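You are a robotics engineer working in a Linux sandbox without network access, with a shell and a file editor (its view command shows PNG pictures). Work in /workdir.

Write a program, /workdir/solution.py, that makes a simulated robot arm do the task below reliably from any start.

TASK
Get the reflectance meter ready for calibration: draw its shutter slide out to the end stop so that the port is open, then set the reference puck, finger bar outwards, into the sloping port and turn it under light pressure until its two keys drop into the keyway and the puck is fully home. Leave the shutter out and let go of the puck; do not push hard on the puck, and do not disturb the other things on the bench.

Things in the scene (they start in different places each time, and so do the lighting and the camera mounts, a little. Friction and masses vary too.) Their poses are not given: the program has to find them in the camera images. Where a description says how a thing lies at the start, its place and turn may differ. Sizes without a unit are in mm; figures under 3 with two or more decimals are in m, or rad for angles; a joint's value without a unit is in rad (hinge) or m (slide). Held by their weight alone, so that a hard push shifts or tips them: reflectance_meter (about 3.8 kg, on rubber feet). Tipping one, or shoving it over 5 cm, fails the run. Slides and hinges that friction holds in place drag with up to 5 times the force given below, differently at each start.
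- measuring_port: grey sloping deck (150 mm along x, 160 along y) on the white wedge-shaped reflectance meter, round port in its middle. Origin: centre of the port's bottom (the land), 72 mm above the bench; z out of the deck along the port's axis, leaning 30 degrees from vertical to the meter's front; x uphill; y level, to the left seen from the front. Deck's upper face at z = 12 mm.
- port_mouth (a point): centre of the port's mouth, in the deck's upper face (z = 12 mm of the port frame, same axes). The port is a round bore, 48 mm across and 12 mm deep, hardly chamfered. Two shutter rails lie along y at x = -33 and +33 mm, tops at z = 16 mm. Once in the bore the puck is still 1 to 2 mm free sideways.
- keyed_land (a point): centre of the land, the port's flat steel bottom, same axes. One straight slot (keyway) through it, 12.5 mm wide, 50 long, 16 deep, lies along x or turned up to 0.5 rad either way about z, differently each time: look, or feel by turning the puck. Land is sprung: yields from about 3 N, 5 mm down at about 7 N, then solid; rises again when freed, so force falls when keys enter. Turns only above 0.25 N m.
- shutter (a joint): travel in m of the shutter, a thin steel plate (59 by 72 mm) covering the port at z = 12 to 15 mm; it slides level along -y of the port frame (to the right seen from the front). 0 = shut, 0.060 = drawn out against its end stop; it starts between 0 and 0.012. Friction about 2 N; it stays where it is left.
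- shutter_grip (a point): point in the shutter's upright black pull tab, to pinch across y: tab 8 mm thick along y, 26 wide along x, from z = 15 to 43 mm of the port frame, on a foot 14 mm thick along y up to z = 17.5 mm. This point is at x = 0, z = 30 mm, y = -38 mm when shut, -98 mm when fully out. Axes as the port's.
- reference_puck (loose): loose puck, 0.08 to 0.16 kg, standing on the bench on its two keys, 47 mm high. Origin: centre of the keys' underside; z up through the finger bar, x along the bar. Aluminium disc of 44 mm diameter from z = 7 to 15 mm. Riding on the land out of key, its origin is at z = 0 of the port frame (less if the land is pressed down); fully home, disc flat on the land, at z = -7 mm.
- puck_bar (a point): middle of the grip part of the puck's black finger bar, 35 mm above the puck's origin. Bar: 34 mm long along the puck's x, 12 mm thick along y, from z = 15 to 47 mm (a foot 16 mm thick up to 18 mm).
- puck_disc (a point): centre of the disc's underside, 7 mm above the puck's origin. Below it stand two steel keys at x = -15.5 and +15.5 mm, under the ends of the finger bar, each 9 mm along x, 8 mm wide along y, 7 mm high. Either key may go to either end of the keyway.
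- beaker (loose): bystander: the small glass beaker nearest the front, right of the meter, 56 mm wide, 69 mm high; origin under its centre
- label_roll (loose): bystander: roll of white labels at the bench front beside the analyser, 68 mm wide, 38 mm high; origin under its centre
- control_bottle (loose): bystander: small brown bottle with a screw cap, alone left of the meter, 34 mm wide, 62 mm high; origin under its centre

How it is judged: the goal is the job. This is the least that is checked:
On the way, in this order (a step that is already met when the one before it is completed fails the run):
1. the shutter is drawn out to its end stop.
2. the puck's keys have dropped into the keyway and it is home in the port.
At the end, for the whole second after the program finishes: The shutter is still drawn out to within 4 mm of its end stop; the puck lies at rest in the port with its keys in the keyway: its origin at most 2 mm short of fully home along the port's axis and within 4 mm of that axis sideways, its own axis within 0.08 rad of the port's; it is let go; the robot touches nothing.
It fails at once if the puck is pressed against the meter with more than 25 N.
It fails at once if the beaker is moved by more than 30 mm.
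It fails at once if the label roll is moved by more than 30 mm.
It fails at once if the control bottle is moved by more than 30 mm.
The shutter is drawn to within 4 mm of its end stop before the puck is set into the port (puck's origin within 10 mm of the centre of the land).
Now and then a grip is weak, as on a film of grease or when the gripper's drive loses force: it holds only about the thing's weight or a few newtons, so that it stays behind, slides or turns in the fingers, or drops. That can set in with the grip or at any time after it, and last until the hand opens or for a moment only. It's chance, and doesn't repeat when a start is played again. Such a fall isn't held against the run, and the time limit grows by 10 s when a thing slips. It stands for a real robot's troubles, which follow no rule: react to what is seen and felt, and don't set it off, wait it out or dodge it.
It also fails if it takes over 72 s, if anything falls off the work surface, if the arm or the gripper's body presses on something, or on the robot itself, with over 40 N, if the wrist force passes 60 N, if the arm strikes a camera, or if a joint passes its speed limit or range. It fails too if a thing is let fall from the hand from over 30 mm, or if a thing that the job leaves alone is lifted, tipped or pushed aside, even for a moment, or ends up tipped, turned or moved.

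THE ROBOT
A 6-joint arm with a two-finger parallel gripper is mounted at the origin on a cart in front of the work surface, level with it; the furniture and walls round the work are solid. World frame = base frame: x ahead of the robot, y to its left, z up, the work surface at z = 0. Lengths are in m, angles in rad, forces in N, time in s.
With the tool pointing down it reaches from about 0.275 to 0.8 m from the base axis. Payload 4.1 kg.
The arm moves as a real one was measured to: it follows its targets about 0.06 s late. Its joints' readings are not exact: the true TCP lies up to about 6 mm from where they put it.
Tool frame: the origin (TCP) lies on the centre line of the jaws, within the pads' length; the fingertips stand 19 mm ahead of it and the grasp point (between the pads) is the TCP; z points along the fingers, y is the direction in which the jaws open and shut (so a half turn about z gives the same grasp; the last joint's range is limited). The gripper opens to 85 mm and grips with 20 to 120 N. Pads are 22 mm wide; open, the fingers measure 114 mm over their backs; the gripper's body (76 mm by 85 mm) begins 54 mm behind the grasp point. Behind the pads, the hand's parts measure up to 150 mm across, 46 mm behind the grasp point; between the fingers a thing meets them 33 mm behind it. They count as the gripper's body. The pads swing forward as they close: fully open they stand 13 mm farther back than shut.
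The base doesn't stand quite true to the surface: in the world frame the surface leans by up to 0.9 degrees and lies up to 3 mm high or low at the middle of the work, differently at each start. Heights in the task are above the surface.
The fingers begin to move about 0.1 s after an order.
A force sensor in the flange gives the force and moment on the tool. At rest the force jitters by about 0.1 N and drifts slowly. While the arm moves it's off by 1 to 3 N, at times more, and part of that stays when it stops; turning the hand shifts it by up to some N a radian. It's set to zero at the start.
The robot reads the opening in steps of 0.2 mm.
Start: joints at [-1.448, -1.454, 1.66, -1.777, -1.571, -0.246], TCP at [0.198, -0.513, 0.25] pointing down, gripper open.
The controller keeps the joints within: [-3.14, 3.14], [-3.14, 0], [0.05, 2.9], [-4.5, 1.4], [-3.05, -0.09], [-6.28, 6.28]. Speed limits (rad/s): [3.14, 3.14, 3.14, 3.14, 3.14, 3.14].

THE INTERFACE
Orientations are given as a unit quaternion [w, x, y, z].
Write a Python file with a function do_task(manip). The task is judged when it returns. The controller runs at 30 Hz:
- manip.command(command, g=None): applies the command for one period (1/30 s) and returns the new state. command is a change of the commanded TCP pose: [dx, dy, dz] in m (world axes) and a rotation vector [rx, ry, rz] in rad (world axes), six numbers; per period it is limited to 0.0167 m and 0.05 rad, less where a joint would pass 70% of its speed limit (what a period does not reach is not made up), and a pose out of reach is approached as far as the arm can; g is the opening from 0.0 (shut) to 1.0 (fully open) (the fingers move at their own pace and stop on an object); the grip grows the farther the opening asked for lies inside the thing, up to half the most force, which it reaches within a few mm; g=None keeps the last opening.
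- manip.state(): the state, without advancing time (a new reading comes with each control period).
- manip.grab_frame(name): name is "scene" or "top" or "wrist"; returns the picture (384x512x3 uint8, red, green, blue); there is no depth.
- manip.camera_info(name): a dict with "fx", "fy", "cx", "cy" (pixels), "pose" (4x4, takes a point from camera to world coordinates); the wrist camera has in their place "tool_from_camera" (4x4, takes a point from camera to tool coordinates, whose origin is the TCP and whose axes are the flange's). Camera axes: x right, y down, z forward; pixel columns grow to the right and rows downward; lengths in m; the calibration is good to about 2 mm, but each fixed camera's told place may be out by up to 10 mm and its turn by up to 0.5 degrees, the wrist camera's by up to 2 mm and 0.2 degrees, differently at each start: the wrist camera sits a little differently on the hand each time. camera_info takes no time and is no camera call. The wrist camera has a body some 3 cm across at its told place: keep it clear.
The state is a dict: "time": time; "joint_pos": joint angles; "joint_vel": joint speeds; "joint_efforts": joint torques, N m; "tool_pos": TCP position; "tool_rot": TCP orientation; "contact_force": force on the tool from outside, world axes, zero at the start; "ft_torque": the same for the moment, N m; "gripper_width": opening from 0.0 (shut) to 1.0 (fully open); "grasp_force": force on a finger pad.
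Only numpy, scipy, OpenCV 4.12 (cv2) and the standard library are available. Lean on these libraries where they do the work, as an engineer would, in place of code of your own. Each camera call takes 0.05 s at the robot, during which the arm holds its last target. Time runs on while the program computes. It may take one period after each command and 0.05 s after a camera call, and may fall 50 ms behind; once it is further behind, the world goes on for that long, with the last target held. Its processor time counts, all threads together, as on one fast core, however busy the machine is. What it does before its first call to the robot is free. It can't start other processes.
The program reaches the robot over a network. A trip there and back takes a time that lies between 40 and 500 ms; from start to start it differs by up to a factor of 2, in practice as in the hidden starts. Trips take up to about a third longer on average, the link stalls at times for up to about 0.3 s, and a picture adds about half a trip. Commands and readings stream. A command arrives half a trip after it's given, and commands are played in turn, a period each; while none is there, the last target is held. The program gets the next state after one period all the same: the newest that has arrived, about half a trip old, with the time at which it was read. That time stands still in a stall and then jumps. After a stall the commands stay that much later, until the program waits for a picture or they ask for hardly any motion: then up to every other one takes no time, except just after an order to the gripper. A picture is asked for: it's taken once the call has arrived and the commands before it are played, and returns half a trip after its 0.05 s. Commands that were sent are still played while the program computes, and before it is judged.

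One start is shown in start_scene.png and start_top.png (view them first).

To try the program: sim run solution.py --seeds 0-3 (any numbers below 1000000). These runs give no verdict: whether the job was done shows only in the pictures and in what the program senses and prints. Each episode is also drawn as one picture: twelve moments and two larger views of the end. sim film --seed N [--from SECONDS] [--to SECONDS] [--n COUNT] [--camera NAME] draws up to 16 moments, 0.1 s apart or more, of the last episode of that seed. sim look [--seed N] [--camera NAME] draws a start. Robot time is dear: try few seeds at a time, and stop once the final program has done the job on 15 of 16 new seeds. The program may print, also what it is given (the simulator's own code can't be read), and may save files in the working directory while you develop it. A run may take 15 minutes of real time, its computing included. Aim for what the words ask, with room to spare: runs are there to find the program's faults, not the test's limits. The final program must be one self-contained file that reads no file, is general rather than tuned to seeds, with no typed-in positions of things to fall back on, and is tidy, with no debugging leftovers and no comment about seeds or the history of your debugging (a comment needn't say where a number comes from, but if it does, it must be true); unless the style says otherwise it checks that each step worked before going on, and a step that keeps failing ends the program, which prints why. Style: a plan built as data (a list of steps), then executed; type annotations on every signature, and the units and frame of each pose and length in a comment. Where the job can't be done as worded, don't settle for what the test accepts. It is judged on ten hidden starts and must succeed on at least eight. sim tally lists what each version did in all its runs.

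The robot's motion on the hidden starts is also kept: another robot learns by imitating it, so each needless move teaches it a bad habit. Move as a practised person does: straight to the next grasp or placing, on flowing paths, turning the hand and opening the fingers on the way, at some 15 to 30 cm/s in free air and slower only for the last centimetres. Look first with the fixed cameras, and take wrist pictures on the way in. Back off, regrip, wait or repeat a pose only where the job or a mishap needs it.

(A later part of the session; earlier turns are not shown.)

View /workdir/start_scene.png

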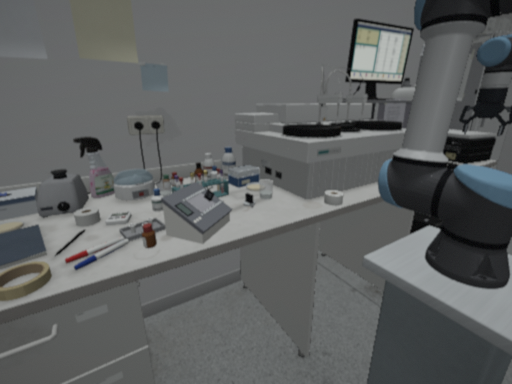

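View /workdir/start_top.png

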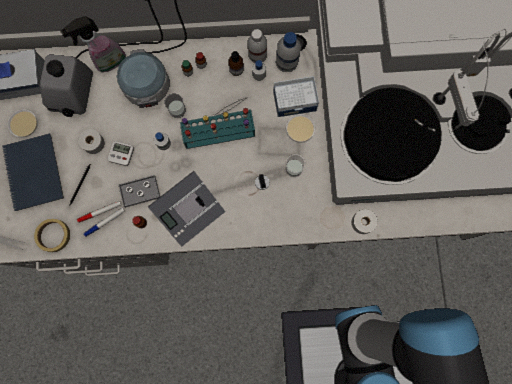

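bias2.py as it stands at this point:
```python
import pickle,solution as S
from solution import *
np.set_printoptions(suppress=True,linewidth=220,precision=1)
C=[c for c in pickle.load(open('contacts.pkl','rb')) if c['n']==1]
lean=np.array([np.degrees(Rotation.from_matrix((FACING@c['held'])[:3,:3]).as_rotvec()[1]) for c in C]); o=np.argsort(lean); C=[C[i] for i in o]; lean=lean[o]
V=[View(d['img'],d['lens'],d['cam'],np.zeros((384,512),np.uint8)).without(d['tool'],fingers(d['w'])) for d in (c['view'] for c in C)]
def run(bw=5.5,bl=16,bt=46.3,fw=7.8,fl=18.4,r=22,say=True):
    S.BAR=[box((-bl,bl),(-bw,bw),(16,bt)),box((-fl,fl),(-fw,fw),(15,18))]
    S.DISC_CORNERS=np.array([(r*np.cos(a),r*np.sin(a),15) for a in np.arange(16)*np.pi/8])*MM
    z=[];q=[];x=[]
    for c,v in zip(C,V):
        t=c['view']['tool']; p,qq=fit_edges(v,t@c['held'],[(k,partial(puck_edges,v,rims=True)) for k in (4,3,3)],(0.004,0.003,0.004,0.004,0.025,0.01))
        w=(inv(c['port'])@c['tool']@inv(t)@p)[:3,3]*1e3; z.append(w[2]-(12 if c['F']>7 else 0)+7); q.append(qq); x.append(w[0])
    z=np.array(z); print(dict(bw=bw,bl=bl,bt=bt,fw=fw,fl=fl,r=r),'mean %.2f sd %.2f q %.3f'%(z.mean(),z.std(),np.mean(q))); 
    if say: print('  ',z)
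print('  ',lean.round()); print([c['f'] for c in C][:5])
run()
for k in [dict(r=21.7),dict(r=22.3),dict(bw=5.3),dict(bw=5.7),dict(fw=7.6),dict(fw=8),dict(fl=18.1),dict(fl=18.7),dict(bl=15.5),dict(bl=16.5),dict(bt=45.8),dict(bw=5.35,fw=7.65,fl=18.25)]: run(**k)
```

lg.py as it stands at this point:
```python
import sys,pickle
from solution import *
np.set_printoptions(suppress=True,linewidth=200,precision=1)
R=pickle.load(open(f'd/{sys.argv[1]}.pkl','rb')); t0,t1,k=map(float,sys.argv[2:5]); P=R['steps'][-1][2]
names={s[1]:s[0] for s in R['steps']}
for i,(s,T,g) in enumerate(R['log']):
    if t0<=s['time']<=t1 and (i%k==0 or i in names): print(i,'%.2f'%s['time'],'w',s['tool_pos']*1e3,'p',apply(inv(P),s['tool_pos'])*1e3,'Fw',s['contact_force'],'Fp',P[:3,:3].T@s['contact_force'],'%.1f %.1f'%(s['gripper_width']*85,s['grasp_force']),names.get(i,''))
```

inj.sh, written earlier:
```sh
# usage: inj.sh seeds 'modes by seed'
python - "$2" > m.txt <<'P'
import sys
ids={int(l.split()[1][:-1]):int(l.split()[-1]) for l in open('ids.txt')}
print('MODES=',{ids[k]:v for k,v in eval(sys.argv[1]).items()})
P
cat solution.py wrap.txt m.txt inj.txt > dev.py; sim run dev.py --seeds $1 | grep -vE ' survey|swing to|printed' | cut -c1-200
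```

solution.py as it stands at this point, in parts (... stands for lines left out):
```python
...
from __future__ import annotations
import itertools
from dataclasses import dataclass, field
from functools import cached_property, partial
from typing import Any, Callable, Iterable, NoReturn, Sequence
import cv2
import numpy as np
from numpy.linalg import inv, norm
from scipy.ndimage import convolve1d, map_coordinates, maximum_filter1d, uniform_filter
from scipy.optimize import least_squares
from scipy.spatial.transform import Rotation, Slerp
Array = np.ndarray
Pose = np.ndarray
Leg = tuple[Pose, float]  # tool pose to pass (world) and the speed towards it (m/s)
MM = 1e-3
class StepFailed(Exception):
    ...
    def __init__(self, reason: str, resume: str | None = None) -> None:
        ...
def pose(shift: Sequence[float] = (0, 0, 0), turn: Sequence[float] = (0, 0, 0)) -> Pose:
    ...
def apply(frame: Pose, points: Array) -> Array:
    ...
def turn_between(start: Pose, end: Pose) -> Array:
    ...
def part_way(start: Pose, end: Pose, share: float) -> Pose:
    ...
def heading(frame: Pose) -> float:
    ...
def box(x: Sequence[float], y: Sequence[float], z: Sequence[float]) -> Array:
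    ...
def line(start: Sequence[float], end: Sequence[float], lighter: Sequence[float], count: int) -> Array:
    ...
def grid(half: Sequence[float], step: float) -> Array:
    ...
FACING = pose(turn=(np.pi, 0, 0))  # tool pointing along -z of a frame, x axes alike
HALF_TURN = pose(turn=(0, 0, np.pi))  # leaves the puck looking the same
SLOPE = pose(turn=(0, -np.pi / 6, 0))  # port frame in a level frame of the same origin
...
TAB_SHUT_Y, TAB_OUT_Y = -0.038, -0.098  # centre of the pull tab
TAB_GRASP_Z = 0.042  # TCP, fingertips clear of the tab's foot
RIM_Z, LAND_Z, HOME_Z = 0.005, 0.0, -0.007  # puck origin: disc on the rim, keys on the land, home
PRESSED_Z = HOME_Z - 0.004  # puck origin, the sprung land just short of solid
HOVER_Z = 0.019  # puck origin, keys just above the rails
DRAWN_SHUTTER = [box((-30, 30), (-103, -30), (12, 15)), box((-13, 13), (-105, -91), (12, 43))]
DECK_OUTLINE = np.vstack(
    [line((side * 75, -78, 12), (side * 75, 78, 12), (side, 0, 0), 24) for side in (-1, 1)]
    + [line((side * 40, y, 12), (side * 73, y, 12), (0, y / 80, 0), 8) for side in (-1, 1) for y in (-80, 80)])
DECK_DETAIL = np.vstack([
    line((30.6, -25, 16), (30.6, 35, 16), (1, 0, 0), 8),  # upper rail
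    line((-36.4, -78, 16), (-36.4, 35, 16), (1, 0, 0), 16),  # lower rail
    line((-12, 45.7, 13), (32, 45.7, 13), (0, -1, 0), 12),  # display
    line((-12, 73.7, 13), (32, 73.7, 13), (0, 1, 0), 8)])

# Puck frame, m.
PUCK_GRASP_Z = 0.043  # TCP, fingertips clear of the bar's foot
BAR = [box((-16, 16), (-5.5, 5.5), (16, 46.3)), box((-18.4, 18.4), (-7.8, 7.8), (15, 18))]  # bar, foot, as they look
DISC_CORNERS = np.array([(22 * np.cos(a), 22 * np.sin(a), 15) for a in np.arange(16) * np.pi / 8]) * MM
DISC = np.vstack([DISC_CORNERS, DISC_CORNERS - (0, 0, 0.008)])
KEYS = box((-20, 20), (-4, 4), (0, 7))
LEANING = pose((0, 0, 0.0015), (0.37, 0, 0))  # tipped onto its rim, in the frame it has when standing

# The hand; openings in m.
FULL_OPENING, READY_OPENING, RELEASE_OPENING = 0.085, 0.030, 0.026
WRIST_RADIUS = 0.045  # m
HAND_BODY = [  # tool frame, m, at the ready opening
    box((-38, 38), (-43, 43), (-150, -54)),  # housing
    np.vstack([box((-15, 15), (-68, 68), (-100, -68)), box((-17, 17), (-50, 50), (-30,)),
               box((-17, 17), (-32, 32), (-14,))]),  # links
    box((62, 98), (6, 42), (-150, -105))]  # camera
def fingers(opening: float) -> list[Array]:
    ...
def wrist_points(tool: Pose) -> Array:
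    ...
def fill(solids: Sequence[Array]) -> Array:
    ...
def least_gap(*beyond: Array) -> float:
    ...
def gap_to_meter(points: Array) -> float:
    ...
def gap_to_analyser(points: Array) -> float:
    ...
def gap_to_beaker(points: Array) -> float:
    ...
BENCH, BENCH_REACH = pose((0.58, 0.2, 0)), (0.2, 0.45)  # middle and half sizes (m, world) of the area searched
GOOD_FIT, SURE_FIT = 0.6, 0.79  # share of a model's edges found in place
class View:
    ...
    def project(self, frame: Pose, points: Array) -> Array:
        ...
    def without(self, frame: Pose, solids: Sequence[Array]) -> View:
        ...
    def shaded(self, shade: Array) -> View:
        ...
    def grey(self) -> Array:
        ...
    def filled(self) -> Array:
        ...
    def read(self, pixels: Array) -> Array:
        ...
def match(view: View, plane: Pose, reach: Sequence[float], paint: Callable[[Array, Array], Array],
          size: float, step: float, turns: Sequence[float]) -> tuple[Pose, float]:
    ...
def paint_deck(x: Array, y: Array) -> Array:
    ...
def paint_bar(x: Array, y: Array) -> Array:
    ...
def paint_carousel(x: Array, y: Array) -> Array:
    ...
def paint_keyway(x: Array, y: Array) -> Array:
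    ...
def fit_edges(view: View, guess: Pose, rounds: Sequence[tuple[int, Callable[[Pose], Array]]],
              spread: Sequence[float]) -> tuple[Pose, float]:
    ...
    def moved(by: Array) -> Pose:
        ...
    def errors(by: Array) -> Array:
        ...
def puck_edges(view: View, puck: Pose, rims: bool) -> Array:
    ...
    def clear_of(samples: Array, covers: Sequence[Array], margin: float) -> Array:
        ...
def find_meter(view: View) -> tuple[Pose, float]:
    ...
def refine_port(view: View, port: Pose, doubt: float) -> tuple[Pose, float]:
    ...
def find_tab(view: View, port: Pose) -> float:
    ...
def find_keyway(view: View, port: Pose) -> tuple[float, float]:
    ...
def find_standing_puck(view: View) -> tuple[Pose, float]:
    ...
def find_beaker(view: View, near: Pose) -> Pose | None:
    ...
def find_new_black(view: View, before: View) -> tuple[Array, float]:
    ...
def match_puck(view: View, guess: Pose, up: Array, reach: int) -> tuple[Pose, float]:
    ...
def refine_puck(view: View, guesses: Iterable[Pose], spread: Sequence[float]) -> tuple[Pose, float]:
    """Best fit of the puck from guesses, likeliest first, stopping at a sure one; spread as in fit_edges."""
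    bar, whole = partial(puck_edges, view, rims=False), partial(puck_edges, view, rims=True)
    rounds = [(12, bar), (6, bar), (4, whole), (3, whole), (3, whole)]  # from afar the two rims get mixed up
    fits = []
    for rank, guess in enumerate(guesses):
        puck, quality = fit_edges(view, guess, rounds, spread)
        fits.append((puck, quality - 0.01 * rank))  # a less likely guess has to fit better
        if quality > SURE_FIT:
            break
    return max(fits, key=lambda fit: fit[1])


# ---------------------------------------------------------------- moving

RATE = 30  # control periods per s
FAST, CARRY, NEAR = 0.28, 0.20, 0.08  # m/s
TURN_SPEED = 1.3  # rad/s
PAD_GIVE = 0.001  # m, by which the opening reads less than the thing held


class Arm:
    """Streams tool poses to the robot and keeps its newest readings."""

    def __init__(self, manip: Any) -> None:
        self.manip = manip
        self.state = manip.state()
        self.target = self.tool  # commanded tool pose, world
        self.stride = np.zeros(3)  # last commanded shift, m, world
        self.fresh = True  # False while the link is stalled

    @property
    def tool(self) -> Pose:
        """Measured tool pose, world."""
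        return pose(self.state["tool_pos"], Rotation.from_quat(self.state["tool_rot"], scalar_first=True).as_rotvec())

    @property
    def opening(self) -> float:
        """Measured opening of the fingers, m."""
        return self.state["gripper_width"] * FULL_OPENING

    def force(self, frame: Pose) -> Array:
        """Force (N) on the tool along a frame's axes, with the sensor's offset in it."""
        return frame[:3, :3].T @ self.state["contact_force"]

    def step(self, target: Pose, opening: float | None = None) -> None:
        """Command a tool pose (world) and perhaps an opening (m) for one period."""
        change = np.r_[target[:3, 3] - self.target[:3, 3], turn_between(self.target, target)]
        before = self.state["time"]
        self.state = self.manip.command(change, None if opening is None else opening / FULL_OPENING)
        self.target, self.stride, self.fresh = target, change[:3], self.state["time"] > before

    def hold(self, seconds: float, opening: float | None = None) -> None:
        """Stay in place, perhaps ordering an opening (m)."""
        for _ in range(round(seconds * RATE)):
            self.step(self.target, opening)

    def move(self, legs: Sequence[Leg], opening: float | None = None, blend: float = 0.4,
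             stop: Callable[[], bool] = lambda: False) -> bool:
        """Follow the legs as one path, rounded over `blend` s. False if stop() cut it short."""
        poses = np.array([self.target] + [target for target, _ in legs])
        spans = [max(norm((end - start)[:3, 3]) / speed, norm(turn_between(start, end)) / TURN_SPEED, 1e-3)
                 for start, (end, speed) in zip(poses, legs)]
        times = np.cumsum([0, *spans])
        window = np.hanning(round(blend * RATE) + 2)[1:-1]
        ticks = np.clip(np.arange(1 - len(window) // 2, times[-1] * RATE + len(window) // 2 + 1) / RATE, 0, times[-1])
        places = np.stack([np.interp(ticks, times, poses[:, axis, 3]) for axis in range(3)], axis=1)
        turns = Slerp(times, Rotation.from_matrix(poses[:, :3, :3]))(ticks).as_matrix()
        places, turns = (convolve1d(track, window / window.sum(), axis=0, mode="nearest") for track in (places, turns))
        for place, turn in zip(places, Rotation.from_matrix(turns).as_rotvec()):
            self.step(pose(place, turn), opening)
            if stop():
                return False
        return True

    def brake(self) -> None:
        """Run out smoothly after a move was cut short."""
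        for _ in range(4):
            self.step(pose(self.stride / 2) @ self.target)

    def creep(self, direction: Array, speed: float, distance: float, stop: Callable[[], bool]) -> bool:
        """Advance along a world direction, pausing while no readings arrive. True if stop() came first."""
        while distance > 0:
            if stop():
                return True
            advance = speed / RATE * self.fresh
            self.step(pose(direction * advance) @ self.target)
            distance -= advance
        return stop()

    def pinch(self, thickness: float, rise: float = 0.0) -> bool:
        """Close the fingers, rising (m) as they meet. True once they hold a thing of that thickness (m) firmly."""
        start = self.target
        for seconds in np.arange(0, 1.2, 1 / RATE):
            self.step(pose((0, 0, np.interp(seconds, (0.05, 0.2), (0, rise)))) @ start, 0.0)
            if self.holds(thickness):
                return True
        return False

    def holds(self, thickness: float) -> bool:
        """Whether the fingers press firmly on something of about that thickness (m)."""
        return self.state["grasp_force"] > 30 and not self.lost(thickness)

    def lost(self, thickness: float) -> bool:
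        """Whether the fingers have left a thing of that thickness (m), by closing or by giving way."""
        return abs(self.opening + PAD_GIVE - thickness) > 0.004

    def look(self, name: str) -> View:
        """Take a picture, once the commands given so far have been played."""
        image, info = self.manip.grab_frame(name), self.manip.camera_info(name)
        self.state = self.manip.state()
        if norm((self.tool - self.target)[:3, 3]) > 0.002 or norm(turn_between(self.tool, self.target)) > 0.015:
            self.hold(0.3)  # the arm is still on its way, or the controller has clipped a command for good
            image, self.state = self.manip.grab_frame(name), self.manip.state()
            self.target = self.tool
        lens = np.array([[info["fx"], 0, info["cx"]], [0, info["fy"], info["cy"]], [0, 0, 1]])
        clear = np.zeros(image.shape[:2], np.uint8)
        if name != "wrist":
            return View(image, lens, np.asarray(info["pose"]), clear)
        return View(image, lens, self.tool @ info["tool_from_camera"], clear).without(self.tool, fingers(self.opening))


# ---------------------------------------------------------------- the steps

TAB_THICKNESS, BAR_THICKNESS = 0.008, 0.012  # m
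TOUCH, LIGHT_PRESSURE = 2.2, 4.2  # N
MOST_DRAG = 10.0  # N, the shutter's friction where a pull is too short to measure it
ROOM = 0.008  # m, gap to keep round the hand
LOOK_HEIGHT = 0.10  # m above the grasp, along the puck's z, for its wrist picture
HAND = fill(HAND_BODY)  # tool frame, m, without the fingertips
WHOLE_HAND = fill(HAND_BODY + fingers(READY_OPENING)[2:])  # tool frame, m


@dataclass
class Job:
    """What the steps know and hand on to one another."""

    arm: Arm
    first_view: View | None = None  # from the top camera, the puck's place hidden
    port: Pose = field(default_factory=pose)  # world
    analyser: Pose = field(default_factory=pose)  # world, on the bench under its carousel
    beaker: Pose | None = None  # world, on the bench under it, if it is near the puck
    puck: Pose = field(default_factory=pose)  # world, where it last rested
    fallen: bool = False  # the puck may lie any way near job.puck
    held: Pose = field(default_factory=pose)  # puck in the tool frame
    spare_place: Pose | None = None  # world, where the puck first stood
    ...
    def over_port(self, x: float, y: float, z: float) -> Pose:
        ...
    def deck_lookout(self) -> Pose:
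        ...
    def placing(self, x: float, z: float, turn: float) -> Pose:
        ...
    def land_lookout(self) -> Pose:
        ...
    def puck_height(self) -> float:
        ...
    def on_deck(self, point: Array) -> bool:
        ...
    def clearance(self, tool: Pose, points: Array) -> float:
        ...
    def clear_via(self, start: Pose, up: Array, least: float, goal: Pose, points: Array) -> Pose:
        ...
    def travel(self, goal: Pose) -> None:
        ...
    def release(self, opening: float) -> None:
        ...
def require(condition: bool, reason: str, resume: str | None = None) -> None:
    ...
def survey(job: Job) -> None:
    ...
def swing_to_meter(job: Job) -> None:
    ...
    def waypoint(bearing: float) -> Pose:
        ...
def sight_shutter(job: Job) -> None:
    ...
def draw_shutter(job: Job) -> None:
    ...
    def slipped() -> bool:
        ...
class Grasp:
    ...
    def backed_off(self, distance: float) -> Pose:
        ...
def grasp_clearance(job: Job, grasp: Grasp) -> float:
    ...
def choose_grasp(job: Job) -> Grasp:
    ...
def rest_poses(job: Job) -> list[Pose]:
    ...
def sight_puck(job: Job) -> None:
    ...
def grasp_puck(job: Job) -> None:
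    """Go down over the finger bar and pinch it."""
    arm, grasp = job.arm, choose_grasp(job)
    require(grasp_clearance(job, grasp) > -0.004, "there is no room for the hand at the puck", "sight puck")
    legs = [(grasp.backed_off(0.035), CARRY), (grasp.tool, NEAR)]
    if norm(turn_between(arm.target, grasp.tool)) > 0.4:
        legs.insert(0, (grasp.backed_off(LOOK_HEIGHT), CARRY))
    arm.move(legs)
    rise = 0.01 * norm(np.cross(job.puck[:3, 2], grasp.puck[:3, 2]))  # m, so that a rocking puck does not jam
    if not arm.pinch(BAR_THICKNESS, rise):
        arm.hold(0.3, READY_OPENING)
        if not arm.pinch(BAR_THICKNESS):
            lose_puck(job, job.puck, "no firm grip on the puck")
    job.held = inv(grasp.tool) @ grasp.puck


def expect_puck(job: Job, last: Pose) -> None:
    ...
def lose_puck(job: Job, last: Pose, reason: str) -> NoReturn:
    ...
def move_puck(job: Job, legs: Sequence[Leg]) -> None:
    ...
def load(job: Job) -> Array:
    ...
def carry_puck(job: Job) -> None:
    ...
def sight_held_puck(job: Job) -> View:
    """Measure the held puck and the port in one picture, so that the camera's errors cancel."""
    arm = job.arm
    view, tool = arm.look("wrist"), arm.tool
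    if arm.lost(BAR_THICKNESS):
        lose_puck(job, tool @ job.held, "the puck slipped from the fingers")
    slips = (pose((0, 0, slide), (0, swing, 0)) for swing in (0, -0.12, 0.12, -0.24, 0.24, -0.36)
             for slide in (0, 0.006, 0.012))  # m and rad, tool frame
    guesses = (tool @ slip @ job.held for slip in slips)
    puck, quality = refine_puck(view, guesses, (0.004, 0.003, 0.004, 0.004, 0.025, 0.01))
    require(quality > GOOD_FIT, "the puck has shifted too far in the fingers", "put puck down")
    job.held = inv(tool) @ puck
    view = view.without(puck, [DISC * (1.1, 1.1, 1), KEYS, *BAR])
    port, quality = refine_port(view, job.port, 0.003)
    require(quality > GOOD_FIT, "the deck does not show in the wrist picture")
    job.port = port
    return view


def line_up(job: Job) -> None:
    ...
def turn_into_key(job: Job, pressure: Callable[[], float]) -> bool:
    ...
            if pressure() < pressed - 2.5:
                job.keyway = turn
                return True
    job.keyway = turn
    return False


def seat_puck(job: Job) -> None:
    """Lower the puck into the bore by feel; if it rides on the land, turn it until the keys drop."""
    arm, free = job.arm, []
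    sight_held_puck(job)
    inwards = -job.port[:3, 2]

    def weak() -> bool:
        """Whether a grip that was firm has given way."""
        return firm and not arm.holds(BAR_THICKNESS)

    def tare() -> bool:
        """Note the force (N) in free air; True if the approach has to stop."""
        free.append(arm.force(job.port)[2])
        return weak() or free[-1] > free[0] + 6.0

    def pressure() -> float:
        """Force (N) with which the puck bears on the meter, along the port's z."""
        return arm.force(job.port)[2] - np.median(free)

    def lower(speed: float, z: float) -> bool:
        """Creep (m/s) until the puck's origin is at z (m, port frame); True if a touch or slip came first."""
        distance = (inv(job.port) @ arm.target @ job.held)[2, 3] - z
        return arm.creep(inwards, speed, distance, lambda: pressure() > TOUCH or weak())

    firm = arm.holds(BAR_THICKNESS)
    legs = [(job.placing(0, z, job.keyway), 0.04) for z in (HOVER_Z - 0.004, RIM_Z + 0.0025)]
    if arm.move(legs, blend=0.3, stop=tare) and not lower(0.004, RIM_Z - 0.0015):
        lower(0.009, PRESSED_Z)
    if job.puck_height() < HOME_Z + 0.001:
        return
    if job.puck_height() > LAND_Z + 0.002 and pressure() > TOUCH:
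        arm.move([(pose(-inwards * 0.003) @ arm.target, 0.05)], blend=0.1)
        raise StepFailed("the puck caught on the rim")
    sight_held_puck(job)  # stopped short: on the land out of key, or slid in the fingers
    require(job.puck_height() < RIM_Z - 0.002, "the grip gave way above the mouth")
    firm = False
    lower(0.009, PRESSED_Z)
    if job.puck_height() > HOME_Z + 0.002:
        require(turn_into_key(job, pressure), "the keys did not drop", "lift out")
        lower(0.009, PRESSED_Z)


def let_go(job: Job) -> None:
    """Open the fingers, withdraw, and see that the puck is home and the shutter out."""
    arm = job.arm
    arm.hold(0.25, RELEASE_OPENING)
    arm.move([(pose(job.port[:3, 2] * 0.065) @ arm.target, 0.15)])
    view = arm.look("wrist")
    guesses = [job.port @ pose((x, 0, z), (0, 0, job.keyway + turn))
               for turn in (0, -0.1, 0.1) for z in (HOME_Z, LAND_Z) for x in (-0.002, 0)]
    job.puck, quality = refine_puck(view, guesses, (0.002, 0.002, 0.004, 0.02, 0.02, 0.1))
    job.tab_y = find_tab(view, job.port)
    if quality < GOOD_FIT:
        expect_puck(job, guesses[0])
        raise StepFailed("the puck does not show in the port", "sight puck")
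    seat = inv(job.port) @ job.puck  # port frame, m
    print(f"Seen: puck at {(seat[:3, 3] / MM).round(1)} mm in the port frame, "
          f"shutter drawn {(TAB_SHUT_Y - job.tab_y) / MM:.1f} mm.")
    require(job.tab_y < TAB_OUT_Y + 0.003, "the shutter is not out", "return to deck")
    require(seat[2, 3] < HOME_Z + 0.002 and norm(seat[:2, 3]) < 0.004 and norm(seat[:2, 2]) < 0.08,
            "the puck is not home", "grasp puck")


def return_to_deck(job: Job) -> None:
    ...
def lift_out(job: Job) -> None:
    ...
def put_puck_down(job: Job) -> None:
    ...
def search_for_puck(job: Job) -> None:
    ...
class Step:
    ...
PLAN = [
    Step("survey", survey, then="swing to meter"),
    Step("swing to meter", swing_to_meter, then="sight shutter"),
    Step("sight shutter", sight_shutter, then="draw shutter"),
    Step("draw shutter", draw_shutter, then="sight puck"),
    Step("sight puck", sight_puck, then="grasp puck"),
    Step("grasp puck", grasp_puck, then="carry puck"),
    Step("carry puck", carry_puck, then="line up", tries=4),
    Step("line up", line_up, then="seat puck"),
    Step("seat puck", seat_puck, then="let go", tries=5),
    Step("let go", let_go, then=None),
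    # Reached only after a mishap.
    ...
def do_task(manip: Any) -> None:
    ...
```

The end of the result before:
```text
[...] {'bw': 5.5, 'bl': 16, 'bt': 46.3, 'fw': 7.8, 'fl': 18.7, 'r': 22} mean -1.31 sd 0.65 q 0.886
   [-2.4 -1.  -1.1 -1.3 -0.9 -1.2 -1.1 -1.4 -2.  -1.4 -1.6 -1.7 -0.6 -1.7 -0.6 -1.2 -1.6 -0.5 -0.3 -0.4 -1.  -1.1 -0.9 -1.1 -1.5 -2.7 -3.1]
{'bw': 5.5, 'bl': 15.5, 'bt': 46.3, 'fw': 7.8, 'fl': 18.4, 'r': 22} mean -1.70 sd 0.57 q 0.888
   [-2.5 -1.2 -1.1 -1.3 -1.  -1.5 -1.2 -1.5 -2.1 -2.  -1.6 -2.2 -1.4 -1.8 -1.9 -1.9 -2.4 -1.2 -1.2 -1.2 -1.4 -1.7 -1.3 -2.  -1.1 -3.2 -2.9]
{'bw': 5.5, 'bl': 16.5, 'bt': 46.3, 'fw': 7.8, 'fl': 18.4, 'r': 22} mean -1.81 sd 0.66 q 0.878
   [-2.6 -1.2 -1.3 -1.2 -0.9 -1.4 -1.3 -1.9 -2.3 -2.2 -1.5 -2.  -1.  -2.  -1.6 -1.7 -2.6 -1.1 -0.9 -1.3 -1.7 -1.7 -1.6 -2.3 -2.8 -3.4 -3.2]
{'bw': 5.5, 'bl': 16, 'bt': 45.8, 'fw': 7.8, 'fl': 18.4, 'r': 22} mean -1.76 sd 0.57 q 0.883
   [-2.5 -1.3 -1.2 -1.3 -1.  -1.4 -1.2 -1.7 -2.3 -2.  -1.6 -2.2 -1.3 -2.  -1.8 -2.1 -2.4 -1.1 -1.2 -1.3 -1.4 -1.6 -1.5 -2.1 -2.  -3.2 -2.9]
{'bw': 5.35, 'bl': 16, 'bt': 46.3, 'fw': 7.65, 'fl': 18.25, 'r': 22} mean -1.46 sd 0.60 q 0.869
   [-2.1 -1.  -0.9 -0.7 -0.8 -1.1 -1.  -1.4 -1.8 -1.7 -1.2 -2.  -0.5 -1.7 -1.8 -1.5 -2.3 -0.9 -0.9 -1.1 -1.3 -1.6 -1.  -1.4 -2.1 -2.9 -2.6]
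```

```bash
cd /workdir && sed -i '/^run()/,$d' bias2.py && cat >> bias2.py <<'E'
import glob
FIN=[]
for f in sorted(glob.glob('d/r*.pkl')):
    R=pickle.load(open(f,'rb')); s=R['steps'][-1]
    if s[0]=='let go' and len(s)>4:
        d=R['views'][-1]; FIN.append((View(d['img'],d['lens'],d['cam'],np.zeros((384,512),np.uint8)).without(d['tool'],fingers(d['w'])),s[2],s[4]))
def fin():
    W=np.array([(inv(P)@fit_edges(v,p,[(k,partial(puck_edges,v,rims=True)) for k in (4,3,3)],(0.002,0.002,0.004,0.02,0.02,0.1))[0])[:3,3]*1e3 for v,P,p in FIN]); print('   final',W.mean(0),W.std(0),W.min(0),W.max(0))
for k in [{},dict(r=21.8),dict(r=21.85,fw=7.7,fl=18.6,bl=15.5,bw=5.4),dict(r=21.8,fw=7.7,fl=18.5,bl=15.5,bw=5.4),dict(r=21.8,fw=7.8,fl=18.6,bl=15.5,bw=5.4,bt=46),dict(r=21.8,fw=7.7,fl=18.6,bl=15.5,bw=5.4,bt=46)]: run(**k); fin()
E
python bias2.py
```

```text
   [-30. -29. -29. -29. -28. -19. -10.  -8.  -1.  -1.  -1.  -0.  -0.  -0.  -0.  -0.   0.   0.   1.   1.   1.   1.   1.   1.  11.  17.  23.]
['d/r267709_0.pkl', 'd/r279947_0.pkl', 'd/r253749_0.pkl', 'd/r268993_0.pkl', 'd/r258760_0.pkl']
{'bw': 5.5, 'bl': 16, 'bt': 46.3, 'fw': 7.8, 'fl': 18.4, 'r': 22} mean -1.78 sd 0.57 q 0.878
   [-2.6 -1.2 -1.3 -1.2 -1.  -1.4 -1.3 -1.8 -2.4 -2.1 -1.5 -2.1 -1.2 -2.2 -1.9 -1.9 -2.5 -1.2 -1.2 -1.3 -1.5 -1.6 -1.5 -2.  -2.4 -2.7 -3.2]
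   final [-49.2 -48.2  -7.6] [73.4 73.4 20.2] [-236.1 -224.7  -92. ] [ 6.9  0.6 46.8]
{'bw': 5.5, 'bl': 16, 'bt': 46.3, 'fw': 7.8, 'fl': 18.4, 'r': 21.8} mean -0.75 sd 0.69 q 0.879
   [-1.9 -0.5 -0.6 -0.6 -0.4 -0.5 -0.2 -0.6 -1.3 -0.8 -0.6 -1.2  0.2 -0.9 -0.7 -0.3 -1.3  0.  -0.1  0.3 -0.1 -0.3 -0.4 -0.9 -2.1 -2.6 -1.7]
   final [-49.1 -48.2  -7. ] [73.5 73.3 20.3] [-236.1 -224.7  -93.2] [ 6.2  0.5 46.8]
{'bw': 5.4, 'bl': 15.5, 'bt': 46.3, 'fw': 7.7, 'fl': 18.6, 'r': 21.85} mean -0.32 sd 0.67 q 0.880
   [-1.6 -0.4 -0.5 -0.5 -0.2 -0.2  0.  -0.2 -0.8 -0.4 -0.5 -0.6  0.5 -0.5 -0.  -0.3 -0.4  0.6  0.9  0.6  0.2  0.3  0.1 -0.1 -0.9 -1.8 -1.9]
   final [-49.  -48.3  -6.7] [73.5 73.3 20.3] [-236.1 -224.7  -93. ] [ 6.2  0.5 46.8]
{'bw': 5.4, 'bl': 15.5, 'bt': 46.3, 'fw': 7.7, 'fl': 18.5, 'r': 21.8} mean -0.13 sd 0.68 q 0.879
   [-1.4 -0.2 -0.2 -0.3  0.  -0.2  0.2 -0.1 -0.5 -0.3 -0.2 -0.3  0.5 -0.2  0.1 -0.2 -0.6  0.9  0.9  0.7  0.4  0.6  0.4  0.2 -0.3 -2.1 -1.5]
   final [-48.9 -48.4  -6.5] [73.6 73.3 20.1] [-236.1 -224.7  -91.9] [ 6.7  0.5 46.8]
{'bw': 5.4, 'bl': 15.5, 'bt': 46, 'fw': 7.8, 'fl': 18.6, 'r': 21.8} mean -0.36 sd 0.67 q 0.874
   [-1.7 -0.4 -0.5 -0.6 -0.1 -0.3  0.  -0.3 -0.5 -0.6 -0.2 -0.6  0.4  0.1  0.  -0.3 -0.8  0.2  0.8  0.5  0.3  0.3 -0.  -0.2 -1.4 -1.9 -1.8]
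   final [-49.  -48.3  -6.5] [73.6 73.3 20.2] [-236.1 -224.7  -92.3] [ 6.4  0.5 46.8]
{'bw': 5.4, 'bl': 15.5, 'bt': 46, 'fw': 7.7, 'fl': 18.6, 'r': 21.8} mean -0.00 sd 0.66 q 0.875
   [-1.5 -0.2 -0.4 -0.3  0.1 -0.1  0.3 -0.1 -0.4 -0.4 -0.1 -0.1  0.7 -0.1  1.  -0.   0.1  0.8  1.   0.5  0.7  0.8  0.2  0.4 -0.  -1.5 -1.4]
   final [-48.9 -48.4  -6.4] [73.6 73.2 20.3] [-236.1 -224.7  -93. ] [ 6.2  0.5 46.8]
```

```bash
cd /workdir && python - <<'E'
s=open('solution.py').read()
def rep(a,b):
    global s
    assert s.count(a)==1,a
    s=s.replace(a,b)
rep('''BAR = [box((-16, 16), (-5.5, 5.5), (16, 46.3)), box((-18.4, 18.4), (-7.8, 7.8), (15, 18))]  # bar, foot, as they look
DISC_CORNERS = np.array([(22 * np.cos(a), 22 * np.sin(a), 15) for a in np.arange(16) * np.pi / 8]) * MM
''','''BAR = [box((-15.5, 15.5), (-5.4, 5.4), (16, 46.3)), box((-18.5, 18.5), (-7.7, 7.7), (15, 18))]  # bar, foot
DISC_CORNERS = np.array([(21.8 * np.cos(a), 21.8 * np.sin(a), 15) for a in np.arange(16) * np.pi / 8]) * MM
''')
rep("# Puck frame, m.\n","# Puck frame, m; bar and disc are sized as they look in the pictures.\n")
rep('''TOUCH, LIGHT_PRESSURE = 2.2, 4.2  # N
''','''TOUCH, LIGHT_PRESSURE, HARD_STOP = 2.2, 4.2, 8.0  # N; the last is more than the sprung land gives
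''')
rep('''    spare_place: Pose''','''    range_error: float = 0.0  # share by which the held puck is farther from the camera than it looks
    spare_place: Pose''')
rep('''    job.held = inv(grasp.tool) @ grasp.puck
''','''    job.held, job.range_error = inv(arm.target) @ grasp.puck, 0.0
''')
rep('''    job.held = inv(tool) @ puck
''','''    job.held = inv(tool) @ pose(job.range_error * (puck - view.camera)[:3, 3]) @ puck
''')
rep('''def seat_puck(job: Job) -> None:
''','''def back_off_rim(job: Job) -> NoReturn:
    """Lift the puck off the rim, and correct its range from the camera by the height at which it touched."""
    arm, touched = job.arm, job.arm.tool
    arm.move([(pose(job.port[:3, 2] * 0.004) @ arm.target, 0.05)], blend=0.1)
    view = sight_held_puck(job)
    sight = (arm.tool @ job.held - view.camera)[:3, 3]  # m, world: from the camera to the puck
    too_low = RIM_Z - (inv(job.port) @ touched @ job.held)[2, 3]  # m along the port's z
    job.range_error = np.clip(job.range_error + too_low / (sight @ job.port[:3, 2]), -0.025, 0.025)
    raise StepFailed("the puck caught on the rim")


def seat_puck(job: Job) -> None:
''')
rep('''    firm = arm.holds(BAR_THICKNESS)
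    legs = [(job.placing(0, z, job.keyway), 0.04) for z in (HOVER_Z - 0.004, RIM_Z + 0.0025)]
    if arm.move(legs, blend=0.3, stop=tare) and not lower(0.004, RIM_Z - 0.0015):
        lower(0.009, PRESSED_Z)
    if job.puck_height() < HOME_Z + 0.001:
        return
    if job.puck_height() > LAND_Z + 0.002 and pressure() > TOUCH:
        arm.move([(pose(-inwards * 0.003) @ arm.target, 0.05)], blend=0.1)
        raise StepFailed("the puck caught on the rim")
    sight_held_puck(job)  # stopped short: on the land out of key, or slid in the fingers
''','''    firm = arm.holds(BAR_THICKNESS)
    legs = [(job.placing(0, z, job.keyway), 0.04) for z in (HOVER_Z - 0.004, RIM_Z + 0.0022)]
    if arm.move(legs, blend=0.3, stop=tare) and not lower(0.004, RIM_Z - 0.0022):
        lower(0.009, PRESSED_Z)
    if job.puck_height() < HOME_Z + 0.003:
        return
    if job.puck_height() > LAND_Z + 0.002 and pressure() > TOUCH:
        back_off_rim(job)
    sight_held_puck(job)  # stopped short: on the land out of key, or slid in the fingers
    if pressure() > HARD_STOP:
        back_off_rim(job)
''')
rep('''    if job.puck_height() > HOME_Z + 0.002:
        require(turn''','''    if job.puck_height() > HOME_Z + 0.003:
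        require(turn''')
rep("require(seat[2, 3] < HOME_Z + 0.002 and","require(seat[2, 3] < HOME_Z + 0.0025 and")
open('solution.py','w').write(s)
E
cat inj.txt; cat ids.txt
```

```text

_fk=find_keyway; ST=dict(mode=None,n=0,done=False)
def _mode():
    return MODES.get(int(JOB[0].arm.manip.camera_info('top')['pose'][0,3]*1e6),('',))
def find_keyway(v,p):
    a,s=_fk(v,p); m=_mode()
    return (a+m[1],s) if m[0]=='key' else (a,s)
_s2=Arm.step
def _s3(self,target,opening=None):
    m=_mode(); cur=CUR[0]
    if m[0]=='drop' and not ST['done'] and cur==m[1]:
        ST['n']+=1
        if ST['n']==m[2]: print('inject at',self.state['time'],self.tool[:3,3]*1e3)
        if ST['n']>=m[2]: opening=m[4] if ST['n']<m[2]+m[3] else 0.0
        if ST['n']>=m[2]+m[3]: ST['done']=True
    _s2(self,target,opening)
Arm.step=_s3
CUR=[None]
def _w2(st):
    def f(job):
        JOB[0]=job; CUR[0]=st.name; m=_mode()
        if m[0]=='fail' and m[1]==st.name and not ST['done']: ST['done']=True; raise StepFailed('injected',m[2])
        return st.action(job)
    return Step(st.name,f,st.then,st.tries)
PLAN=[_w2(s) for s in PLAN]
seed 0: ran (1.97 s)	    286550
seed 1: ran (1.82 s)	    298040
seed 2: ran (1.97 s)	    267100
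seed 3: ran (2.01 s)	    264837
seed 4: ran (1.78 s)	    295759
seed 5: ran (1.92 s)	    258760
seed 6: ran (1.94 s)	    279448
seed 7: ran (2.0 s)	    271138
seed 8: ran (1.8 s)	    265793
seed 9: ran (1.91 s)	    271829
seed 10: ran (2.0 s)	    286920
seed 11: ran (1.87 s)	    250468
seed 2023: ran (1.78 s)	    253749
seed 2047: ran (1.92 s)	    263181
seed 2078: ran (1.95 s)	    267430
seed 2040: ran (2.04 s)	    279947
seed 2077: ran (2.07 s)	    298664
seed 2042: ran (1.83 s)	    300355
seed 2004: ran (1.88 s)	    267709
seed 2055: ran (2.04 s)	    268993
```

```bash
cd /workdir && sed -i "s/^        return st.action(job)/        if m[0]=='range' and st.name=='line up' and not ST['done']: ST['done']=True; job.range_error=m[1]\n        return st.action(job)/" inj.txt && sh inj.sh 2004,2055,3,11 "{2055:('range',0.025),3:('key',0.3),11:('fail','line up','put puck down')}"
```

```text
seed 2004: ran (22.23 s, 0.66 s of it while the program computed)
  peaks (forces smoothed over 0.04 s; joint_speed as a share of its limit): {'wrist_N': 17.04, 'joint_speed': 0.49}
      4.0 sight shutter   q[0.99] dF [0. 0. 0.] 
      4.2 draw shutter    q[] dF [ 5.6 17.3  8.3] 
      8.1 sight puck      q[0.88] dF [2.3 4.3 3.4] puck [548.8  89.8  -0.6   0.1   0.2 152. ] in port [-141.6 -145.4   -3.8   30.4   18.6  113. ]
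     10.9 grasp puck      q[] dF [4.9 1.5 5.9] 
     12.5 carry puck      q[] dF [1.4 4.  1.8] 
     14.9 line up         q[0.82, 0.99] dF [1.  0.7 1.3] held [ 25.1   1.2 -42.7  -0.1 -30.6   0.2] key 0.20 puck [-0.2  0.2 19.6  0.   0.  11.4]
     15.9 seat puck       q[0.46, 0.45, 0.39, 0.39, 0.35, 0.79] dF [0.6 0.7 2.7] held [ 24.9   1.2 -43.1  -0.1 -30.6   0.3] key 0.20 puck [-0.1  0.  -8.1  0.   0.  11.5]
    Seen: puck at [-1.5  0.6 -6.1] mm in the port frame, shutter drawn 58.5 mm.
     19.6 let go          q[0.87] dF [1.4 0.7 4.7] puck [561.9 279.3  66.7   7.1 -29.9  46.6] in port [-1.5  0.6 -6.1  0.1 -0.2 11.4]
    Done: the shutter is out and the puck is home.
    rec r267709_1
seed 2055: ran (25.63 s, 0.43 s of it while the program computed)
  peaks (forces smoothed over 0.04 s; joint_speed as a share of its limit): {'wrist_N': 25.64, 'joint_speed': 0.48}
      4.4 sight shutter   q[0.92] dF [0. 0. 0.] 
      4.6 draw shutter    q[] dF [ 3.3 12.3  5.2] 
      8.3 sight puck      q[0.94] dF [2.2 6.4 1.9] puck [597.7 263.2  -0.4  -0.   -0.2 173.3] in port [ -92.8 -135.   -33.    35.4   14.1  131.1]
     11.0 grasp puck      q[] dF [3.1 3.1 7.8] 
     12.7 carry puck      q[] dF [3.1 6.1 2.5] 
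     15.4 line up         q[0.78, 0.78, 0.81, 0.99] dF [1.3 1.5 0.9] held [ 21.9   1.6 -48.4   0.  -29.5  -0.1] key -0.24 puck [ -0.4  -0.2  20.5  -0.    0.  -13.7]
    rec r268993_1
     16.6 seat puck       q[0.86, 0.87, 0.88, 0.78, 0.91, 0.79] dF [ 7.1  1.9 25.2] held [ 21.9   1.4 -48.5  -0.2 -29.3   0. ] key -0.24 puck [  0.    0.1   2.9  -0.1  -0.1 -13.6]
    19.6 s, seat puck: the puck caught on the rim
     19.6 seat puck       q[0.94, 0.79] dF [0.6 0.8 3.5] held [ 24.2   0.4 -41.4  -0.2 -29.2   0. ] key -0.24 puck [ -0.2   0.   -5.4   0.    0.  -13.8]
    Seen: puck at [-1.9  0.2 -6.5] mm in the port frame, shutter drawn 59.5 mm.
     22.8 let go          q[0.88] dF [1.3 0.8 3.9] puck [564.5 410.3  66.9  13.8 -27.7  23.4] in port [ -1.9   0.2  -6.5  -0.3  -0.3 -14.4]
    Done: the shutter is out and the puck is home.
seed 3: ran (22.73 s, 0.23 s of it while the program computed)
  peaks (forces smoothed over 0.04 s; joint_speed as a share of its limit): {'wrist_N': 16.04, 'joint_speed': 0.44}
      4.3 sight shutter   q[0.87] dF [0. 0. 0.] 
      4.6 draw shutter    q[] dF [ 5.2 16.   6.8] 
      8.5 sight puck      q[0.76, 0.78, 0.76] dF [ 1.4 18.   2.6] puck [492.4 221.   -0.5  -0.1  -0.1  47.4] in port [-194.8 -110.    29.1    3.8   29.9   12.5]
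     10.0 grasp puck      q[] dF [1.3 0.8 2.3] 
     11.7 carry puck      q[] dF [2.1 2.1 3.9] 
     13.2 line up         q[0.87, 0.78] dF [0.8 1.3 1.7] held [  0.5  -0.1 -45.   -0.    0.2  -0.1] key -0.20 puck [ -0.3   0.1  19.6   0.    0.  -11.4]
     14.3 seat puck       q[0.91, 0.79, 0.91, 0.76] dF [1.4 1.7 4.7] held [  0.1  -0.  -45.   -0.    1.   -0.4] key -0.39 puck [ -0.4   0.3  -6.2   0.    0.6 -22.4]
    Seen: puck at [-1.8 -0.2 -5.4] mm in the port frame, shutter drawn 60.0 mm.
     20.0 let go          q[0.92] dF [1.6 1.  4.3] puck [583.7 415.1  65.8  14.8 -27.8  10. ] in port [ -1.8  -0.2  -5.4  -0.3  -0.8 -24.6]
    Done: the shutter is out and the puck is home.
    rec r264837_2
seed 11: ran (35.3 s, 0.68 s of it while the program computed)
  peaks (forces smoothed over 0.04 s; joint_speed as a share of its limit): {'wrist_N': 14.85, 'joint_speed': 0.52}
      3.9 sight shutter   q[0.97] dF [0. 0. 0.] 
      4.1 draw shutter    q[] dF [ 5.3 14.7  6.2] 
      7.5 sight puck      q[0.87] dF [1.8 3.7 2.4] puck [536.7 139.8  -0.1   0.    0.  141.4] in port [ -59.4 -164.6  -45.3   31.2   17.7  114.8]
     10.0 grasp puck      q[] dF [2.  0.8 1.6] 
     11.6 carry puck      q[] dF [3.5 3.2 4. ] 
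    14.3 s, line up: injected
     14.3 put puck down   q[] dF [2.9 2.8 5.8] 
     21.6 sight puck      q[0.91] dF [1.6 1.  2.1] puck [537.4 140.4  -0.2   0.    0.  141. ] in port [ -58.7 -164.4  -45.8   31.1   17.8  114.4]
     23.6 grasp puck      q[] dF [1.9 1.  1.2] 
     25.2 carry puck      q[] dF [3.2 4.7 3.3] 
     27.9 line up         q[0.82, 1.0] dF [1.2 1.2 1. ] held [ -0.9  -0.3 -45.5   0.    0.8  -0.2] key 0.46 puck [-0.3  0.  19.3  0.   0.  26.3]
     29.1 seat puck       q[0.47, 0.24, 0.08, 0.17, 0.5, 1.0] dF [0.7 0.4 3.5] held [ -0.9  -0.4 -45.4   0.    1.   -0.2] key 0.46 puck [-0.1  0.1 -7.1  0.   0.  26.4]
    Seen: puck at [-1.9 -0.3 -6.3] mm in the port frame, shutter drawn 59.5 mm.
     32.6 let go          q[0.8] dF [1.7 0.9 4.2] puck [500.5 302.9  61.3  -1.6 -31.5  48.9] in port [-1.9 -0.3 -6.3  0.2 -0.7 26.6]
    Done: the shutter is out and the puck is home.
    rec r250468_3
seed 3 drawn, picture: /workdir/pics/film_83_3.png
seed 11 drawn, picture: /workdir/pics/film_83_11.png
seed 2004 drawn, picture: /workdir/pics/film_83_2004.png
seed 2055 drawn, picture: /workdir/pics/film_83_2055.png
4 run
```

```bash
cd /workdir && python lg.py r268993_1 18.5 19.3 1 | tail -22; python - <<'E'
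s=open('solution.py').read()
def rep(a,b):
    global s
    assert s.count(a)>=1,a
    s=s.replace(a,b)
rep("box((-18.5, 18.5), (-7.7","box((-18.6, 18.6), (-7.7")
rep("21.8 * np","21.85 * np")
rep("not lower(0.004, RIM_Z - 0.0022):","not lower(0.004, LAND_Z + 0.001):  # slowly past the stiff rim")
rep("HOME_Z + 0.0025 and","HOME_Z + 0.003 and")
open('solution.py','w').write(s)
E
awk 'length>120' solution.py; sh inj.sh 2055,6 "{2055:('range',0.025),6:('drop','carry puck',3,6,.016)}"
```

```text
506 18.50 w [545.2 391.3 124.4] p [ 4.  -2.3 56.7] Fw [ 5.   1.9 -1.2] Fp [ 3.8 -1.7 -3.6] 10.4 62.8 
507 18.53 w [545.3 391.4 124.2] p [ 4.  -2.2 56.6] Fw [ 4.7  1.7 -1.2] Fp [ 3.5 -1.6 -3.4] 10.4 62.8 
508 18.57 w [545.3 391.4 124.1] p [ 4.  -2.2 56.4] Fw [ 4.8  1.8 -1.4] Fp [ 3.5 -1.6 -3.6] 10.4 62.8 
509 18.61 w [545.4 391.5 124. ] p [ 4.  -2.2 56.3] Fw [ 4.8  1.4 -1.3] Fp [ 3.3 -1.9 -3.4] 10.4 62.8 
510 18.64 w [545.4 391.5 123.9] p [ 4.  -2.2 56.2] Fw [ 4.7  1.3 -1.4] Fp [ 3.1 -1.9 -3.4] 10.4 62.8 
511 18.68 w [545.5 391.6 123.7] p [ 4.  -2.2 56. ] Fw [ 4.5  1.8 -1.2] Fp [ 3.4 -1.4 -3.3] 10.4 62.8 
512 18.71 w [545.5 391.6 123.6] p [ 4.  -2.2 55.9] Fw [ 4.5  1.9 -1.2] Fp [ 3.5 -1.3 -3.4] 10.4 62.8 
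513 18.74 w [545.6 391.7 123.5] p [ 4.  -2.2 55.8] Fw [ 4.4  1.8 -1.4] Fp [ 3.2 -1.3 -3.5] 10.4 62.8 
514 18.77 w [545.7 391.7 123.4] p [ 4.  -2.2 55.6] Fw [ 4.5  1.6 -0.9] Fp [ 3.5 -1.5 -3.1] 10.4 62.7 
515 18.81 w [545.8 391.8 123.1] p [ 4.  -2.2 55.3] Fw [ 5.   1.7 -1.2] Fp [ 3.7 -1.8 -3.6] 10.4 62.7 
516 18.84 w [545.9 391.9 122.9] p [ 4.  -2.2 55. ] Fw [ 4.4  1.6 -1.2] Fp [ 3.3 -1.5 -3.3] 10.4 62.7 
517 18.87 w [546.  392.  122.7] p [ 4.  -2.2 54.8] Fw [ 4.7  1.2 -1. ] Fp [ 3.3 -2.  -3.1] 10.4 62.8 
518 18.91 w [546.1 392.1 122.3] p [ 4.  -2.2 54.4] Fw [3.8 1.  0.4] Fp [ 3.3 -1.6 -1.5] 10.4 63.0 
519 18.94 w [546.2 392.1 122.2] p [ 4.  -2.2 54.2] Fw [ 0.7 -1.3  4.3] Fp [ 1.9 -1.4  3.8] 10.4 63.6 
520 19.24 w [546.6 392.5 121.6] p [ 4.2 -2.1 53.5] Fw [-11.1  -8.8  17.2] Fp [-3.5  0.2 22. ] 10.4 65.5 
521 19.27 w [546.6 392.5 121.6] p [ 4.2 -2.1 53.5] Fw [-10.8  -8.6  17.2] Fp [-3.1  0.1 21.8] 10.4 65.5 
seed 2055: ran (26.1 s, 0.4 s of it while the program computed)
  peaks (forces smoothed over 0.04 s; joint_speed as a share of its limit): {'wrist_N': 13.25, 'joint_speed': 0.48}
      4.4 sight shutter   q[0.92] dF [0. 0. 0.] 
      4.6 draw shutter    q[] dF [ 2.9 13.2  5. ] 
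      8.3 sight puck      q[0.94] dF [2.6 6.7 1.8] puck [597.8 263.2  -0.3  -0.   -0.2 173.2] in port [ -92.8 -135.   -33.    35.3   14.   131. ]
     11.1 grasp puck      q[] dF [1.7 0.9 3.5] 
     12.8 carry puck      q[] dF [2.4 6.  2. ] 
     15.5 line up         q[0.84, 0.97] dF [0.8 1.  1.3] held [ 22.5   1.5 -47.7   0.  -30.2  -0.2] key -0.24 puck [ -0.4  -0.2  20.5  -0.    0.  -13.7]
    rec r268993_2
     16.7 seat puck       q[0.92, 0.87, 0.88, 0.78, 0.92, 0.79] dF [ 2.8  0.8 12.8] held [ 22.    1.4 -48.5  -0.1 -29.5  -0.1] key -0.24 puck [ -0.1   0.1   4.   -0.2   0.1 -13.5]
    19.8 s, seat puck: the puck caught on the rim
     19.8 seat puck       q[0.94, 0.78] dF [0.5 0.7 3.4] held [ 24.1   0.5 -42.4  -0.2 -29.3  -0. ] key -0.24 puck [ -0.1   0.   -6.   -0.    0.  -13.8]
    Seen: puck at [-2.   0.4 -6.8] mm in the port frame, shutter drawn 59.5 mm.
     23.3 let go          q[0.85] dF [1.5 1.  4.5] puck [564.4 410.4  66.4  13.5 -27.7  24.2] in port [ -2.    0.4  -6.8  -0.4  -0.2 -13.6]
    Done: the shutter is out and the puck is home.
seed 6: ran (24.52 s, 0.21 s of it while the program computed)
  peaks (forces smoothed over 0.04 s; joint_speed as a share of its limit): {'wrist_N': 15.4, 'joint_speed': 0.5}
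      4.1 sight shutter   q[0.98] dF [0. 0. 0.] 
      4.5 draw shutter    q[] dF [ 3.7 16.2  7.9] 
      8.0 sight puck      q[0.82] dF [1.6 4.9 2.1] puck [483.8 203.5   1.5   0.   -0.1 112.9] in port [-136.7 -118.5   -7.9   21.6   24.1   80.8]
     10.1 grasp puck      q[] dF [2.  1.8 2.8] 
    inject at 11.6833 [483.9  203.45  44.63]
    rec r279448_2
     11.6 carry puck      q[] dF [1.8 0.6 3.1] 
    12.2 s, carry puck: the puck slipped from the fingers
     12.2 sight puck      q[0.83] dF [1.5 1.1 1.6] puck [483.2 203.5   1.9   0.   -0.  113.6] in port [-136.9 -118.2   -7.2   21.8   24.    81.5]
     13.4 grasp puck      q[] dF [ 3.8  1.1 13.5] 
     15.0 carry puck      q[] dF [3.5 6.  4.8] 
     16.9 line up         q[0.83, 0.97] dF [1.3 1.1 0.9] held [ -0.1  -0.5 -41.8  -0.    0.7   0. ] key 0.12 puck [-0.3 -0.  19.8  0.   0.   6.9]
     18.1 seat puck       q[0.95, 0.95] dF [0.6 0.6 3.6] held [  0.3  -0.5 -41.1   0.    0.8  -0.1] key 0.12 puck [-0.1  0.  -6.9  0.   0.   6.9]
    Seen: puck at [-2.5  0.1 -6.3] mm in the port frame, shutter drawn 60.0 mm.
     21.8 let go          q[0.94] dF [1.7 1.2 4.5] puck [525.6 364.2  69.2   6.  -29.7  36.7] in port [-2.5  0.1 -6.3  0.2 -0.2  7.3]
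    Done: the shutter is out and the puck is home.
seed 6 drawn, picture: /workdir/pics/film_85_6.png
seed 2055 drawn, picture: /workdir/pics/film_85_2055.png
2 run
```

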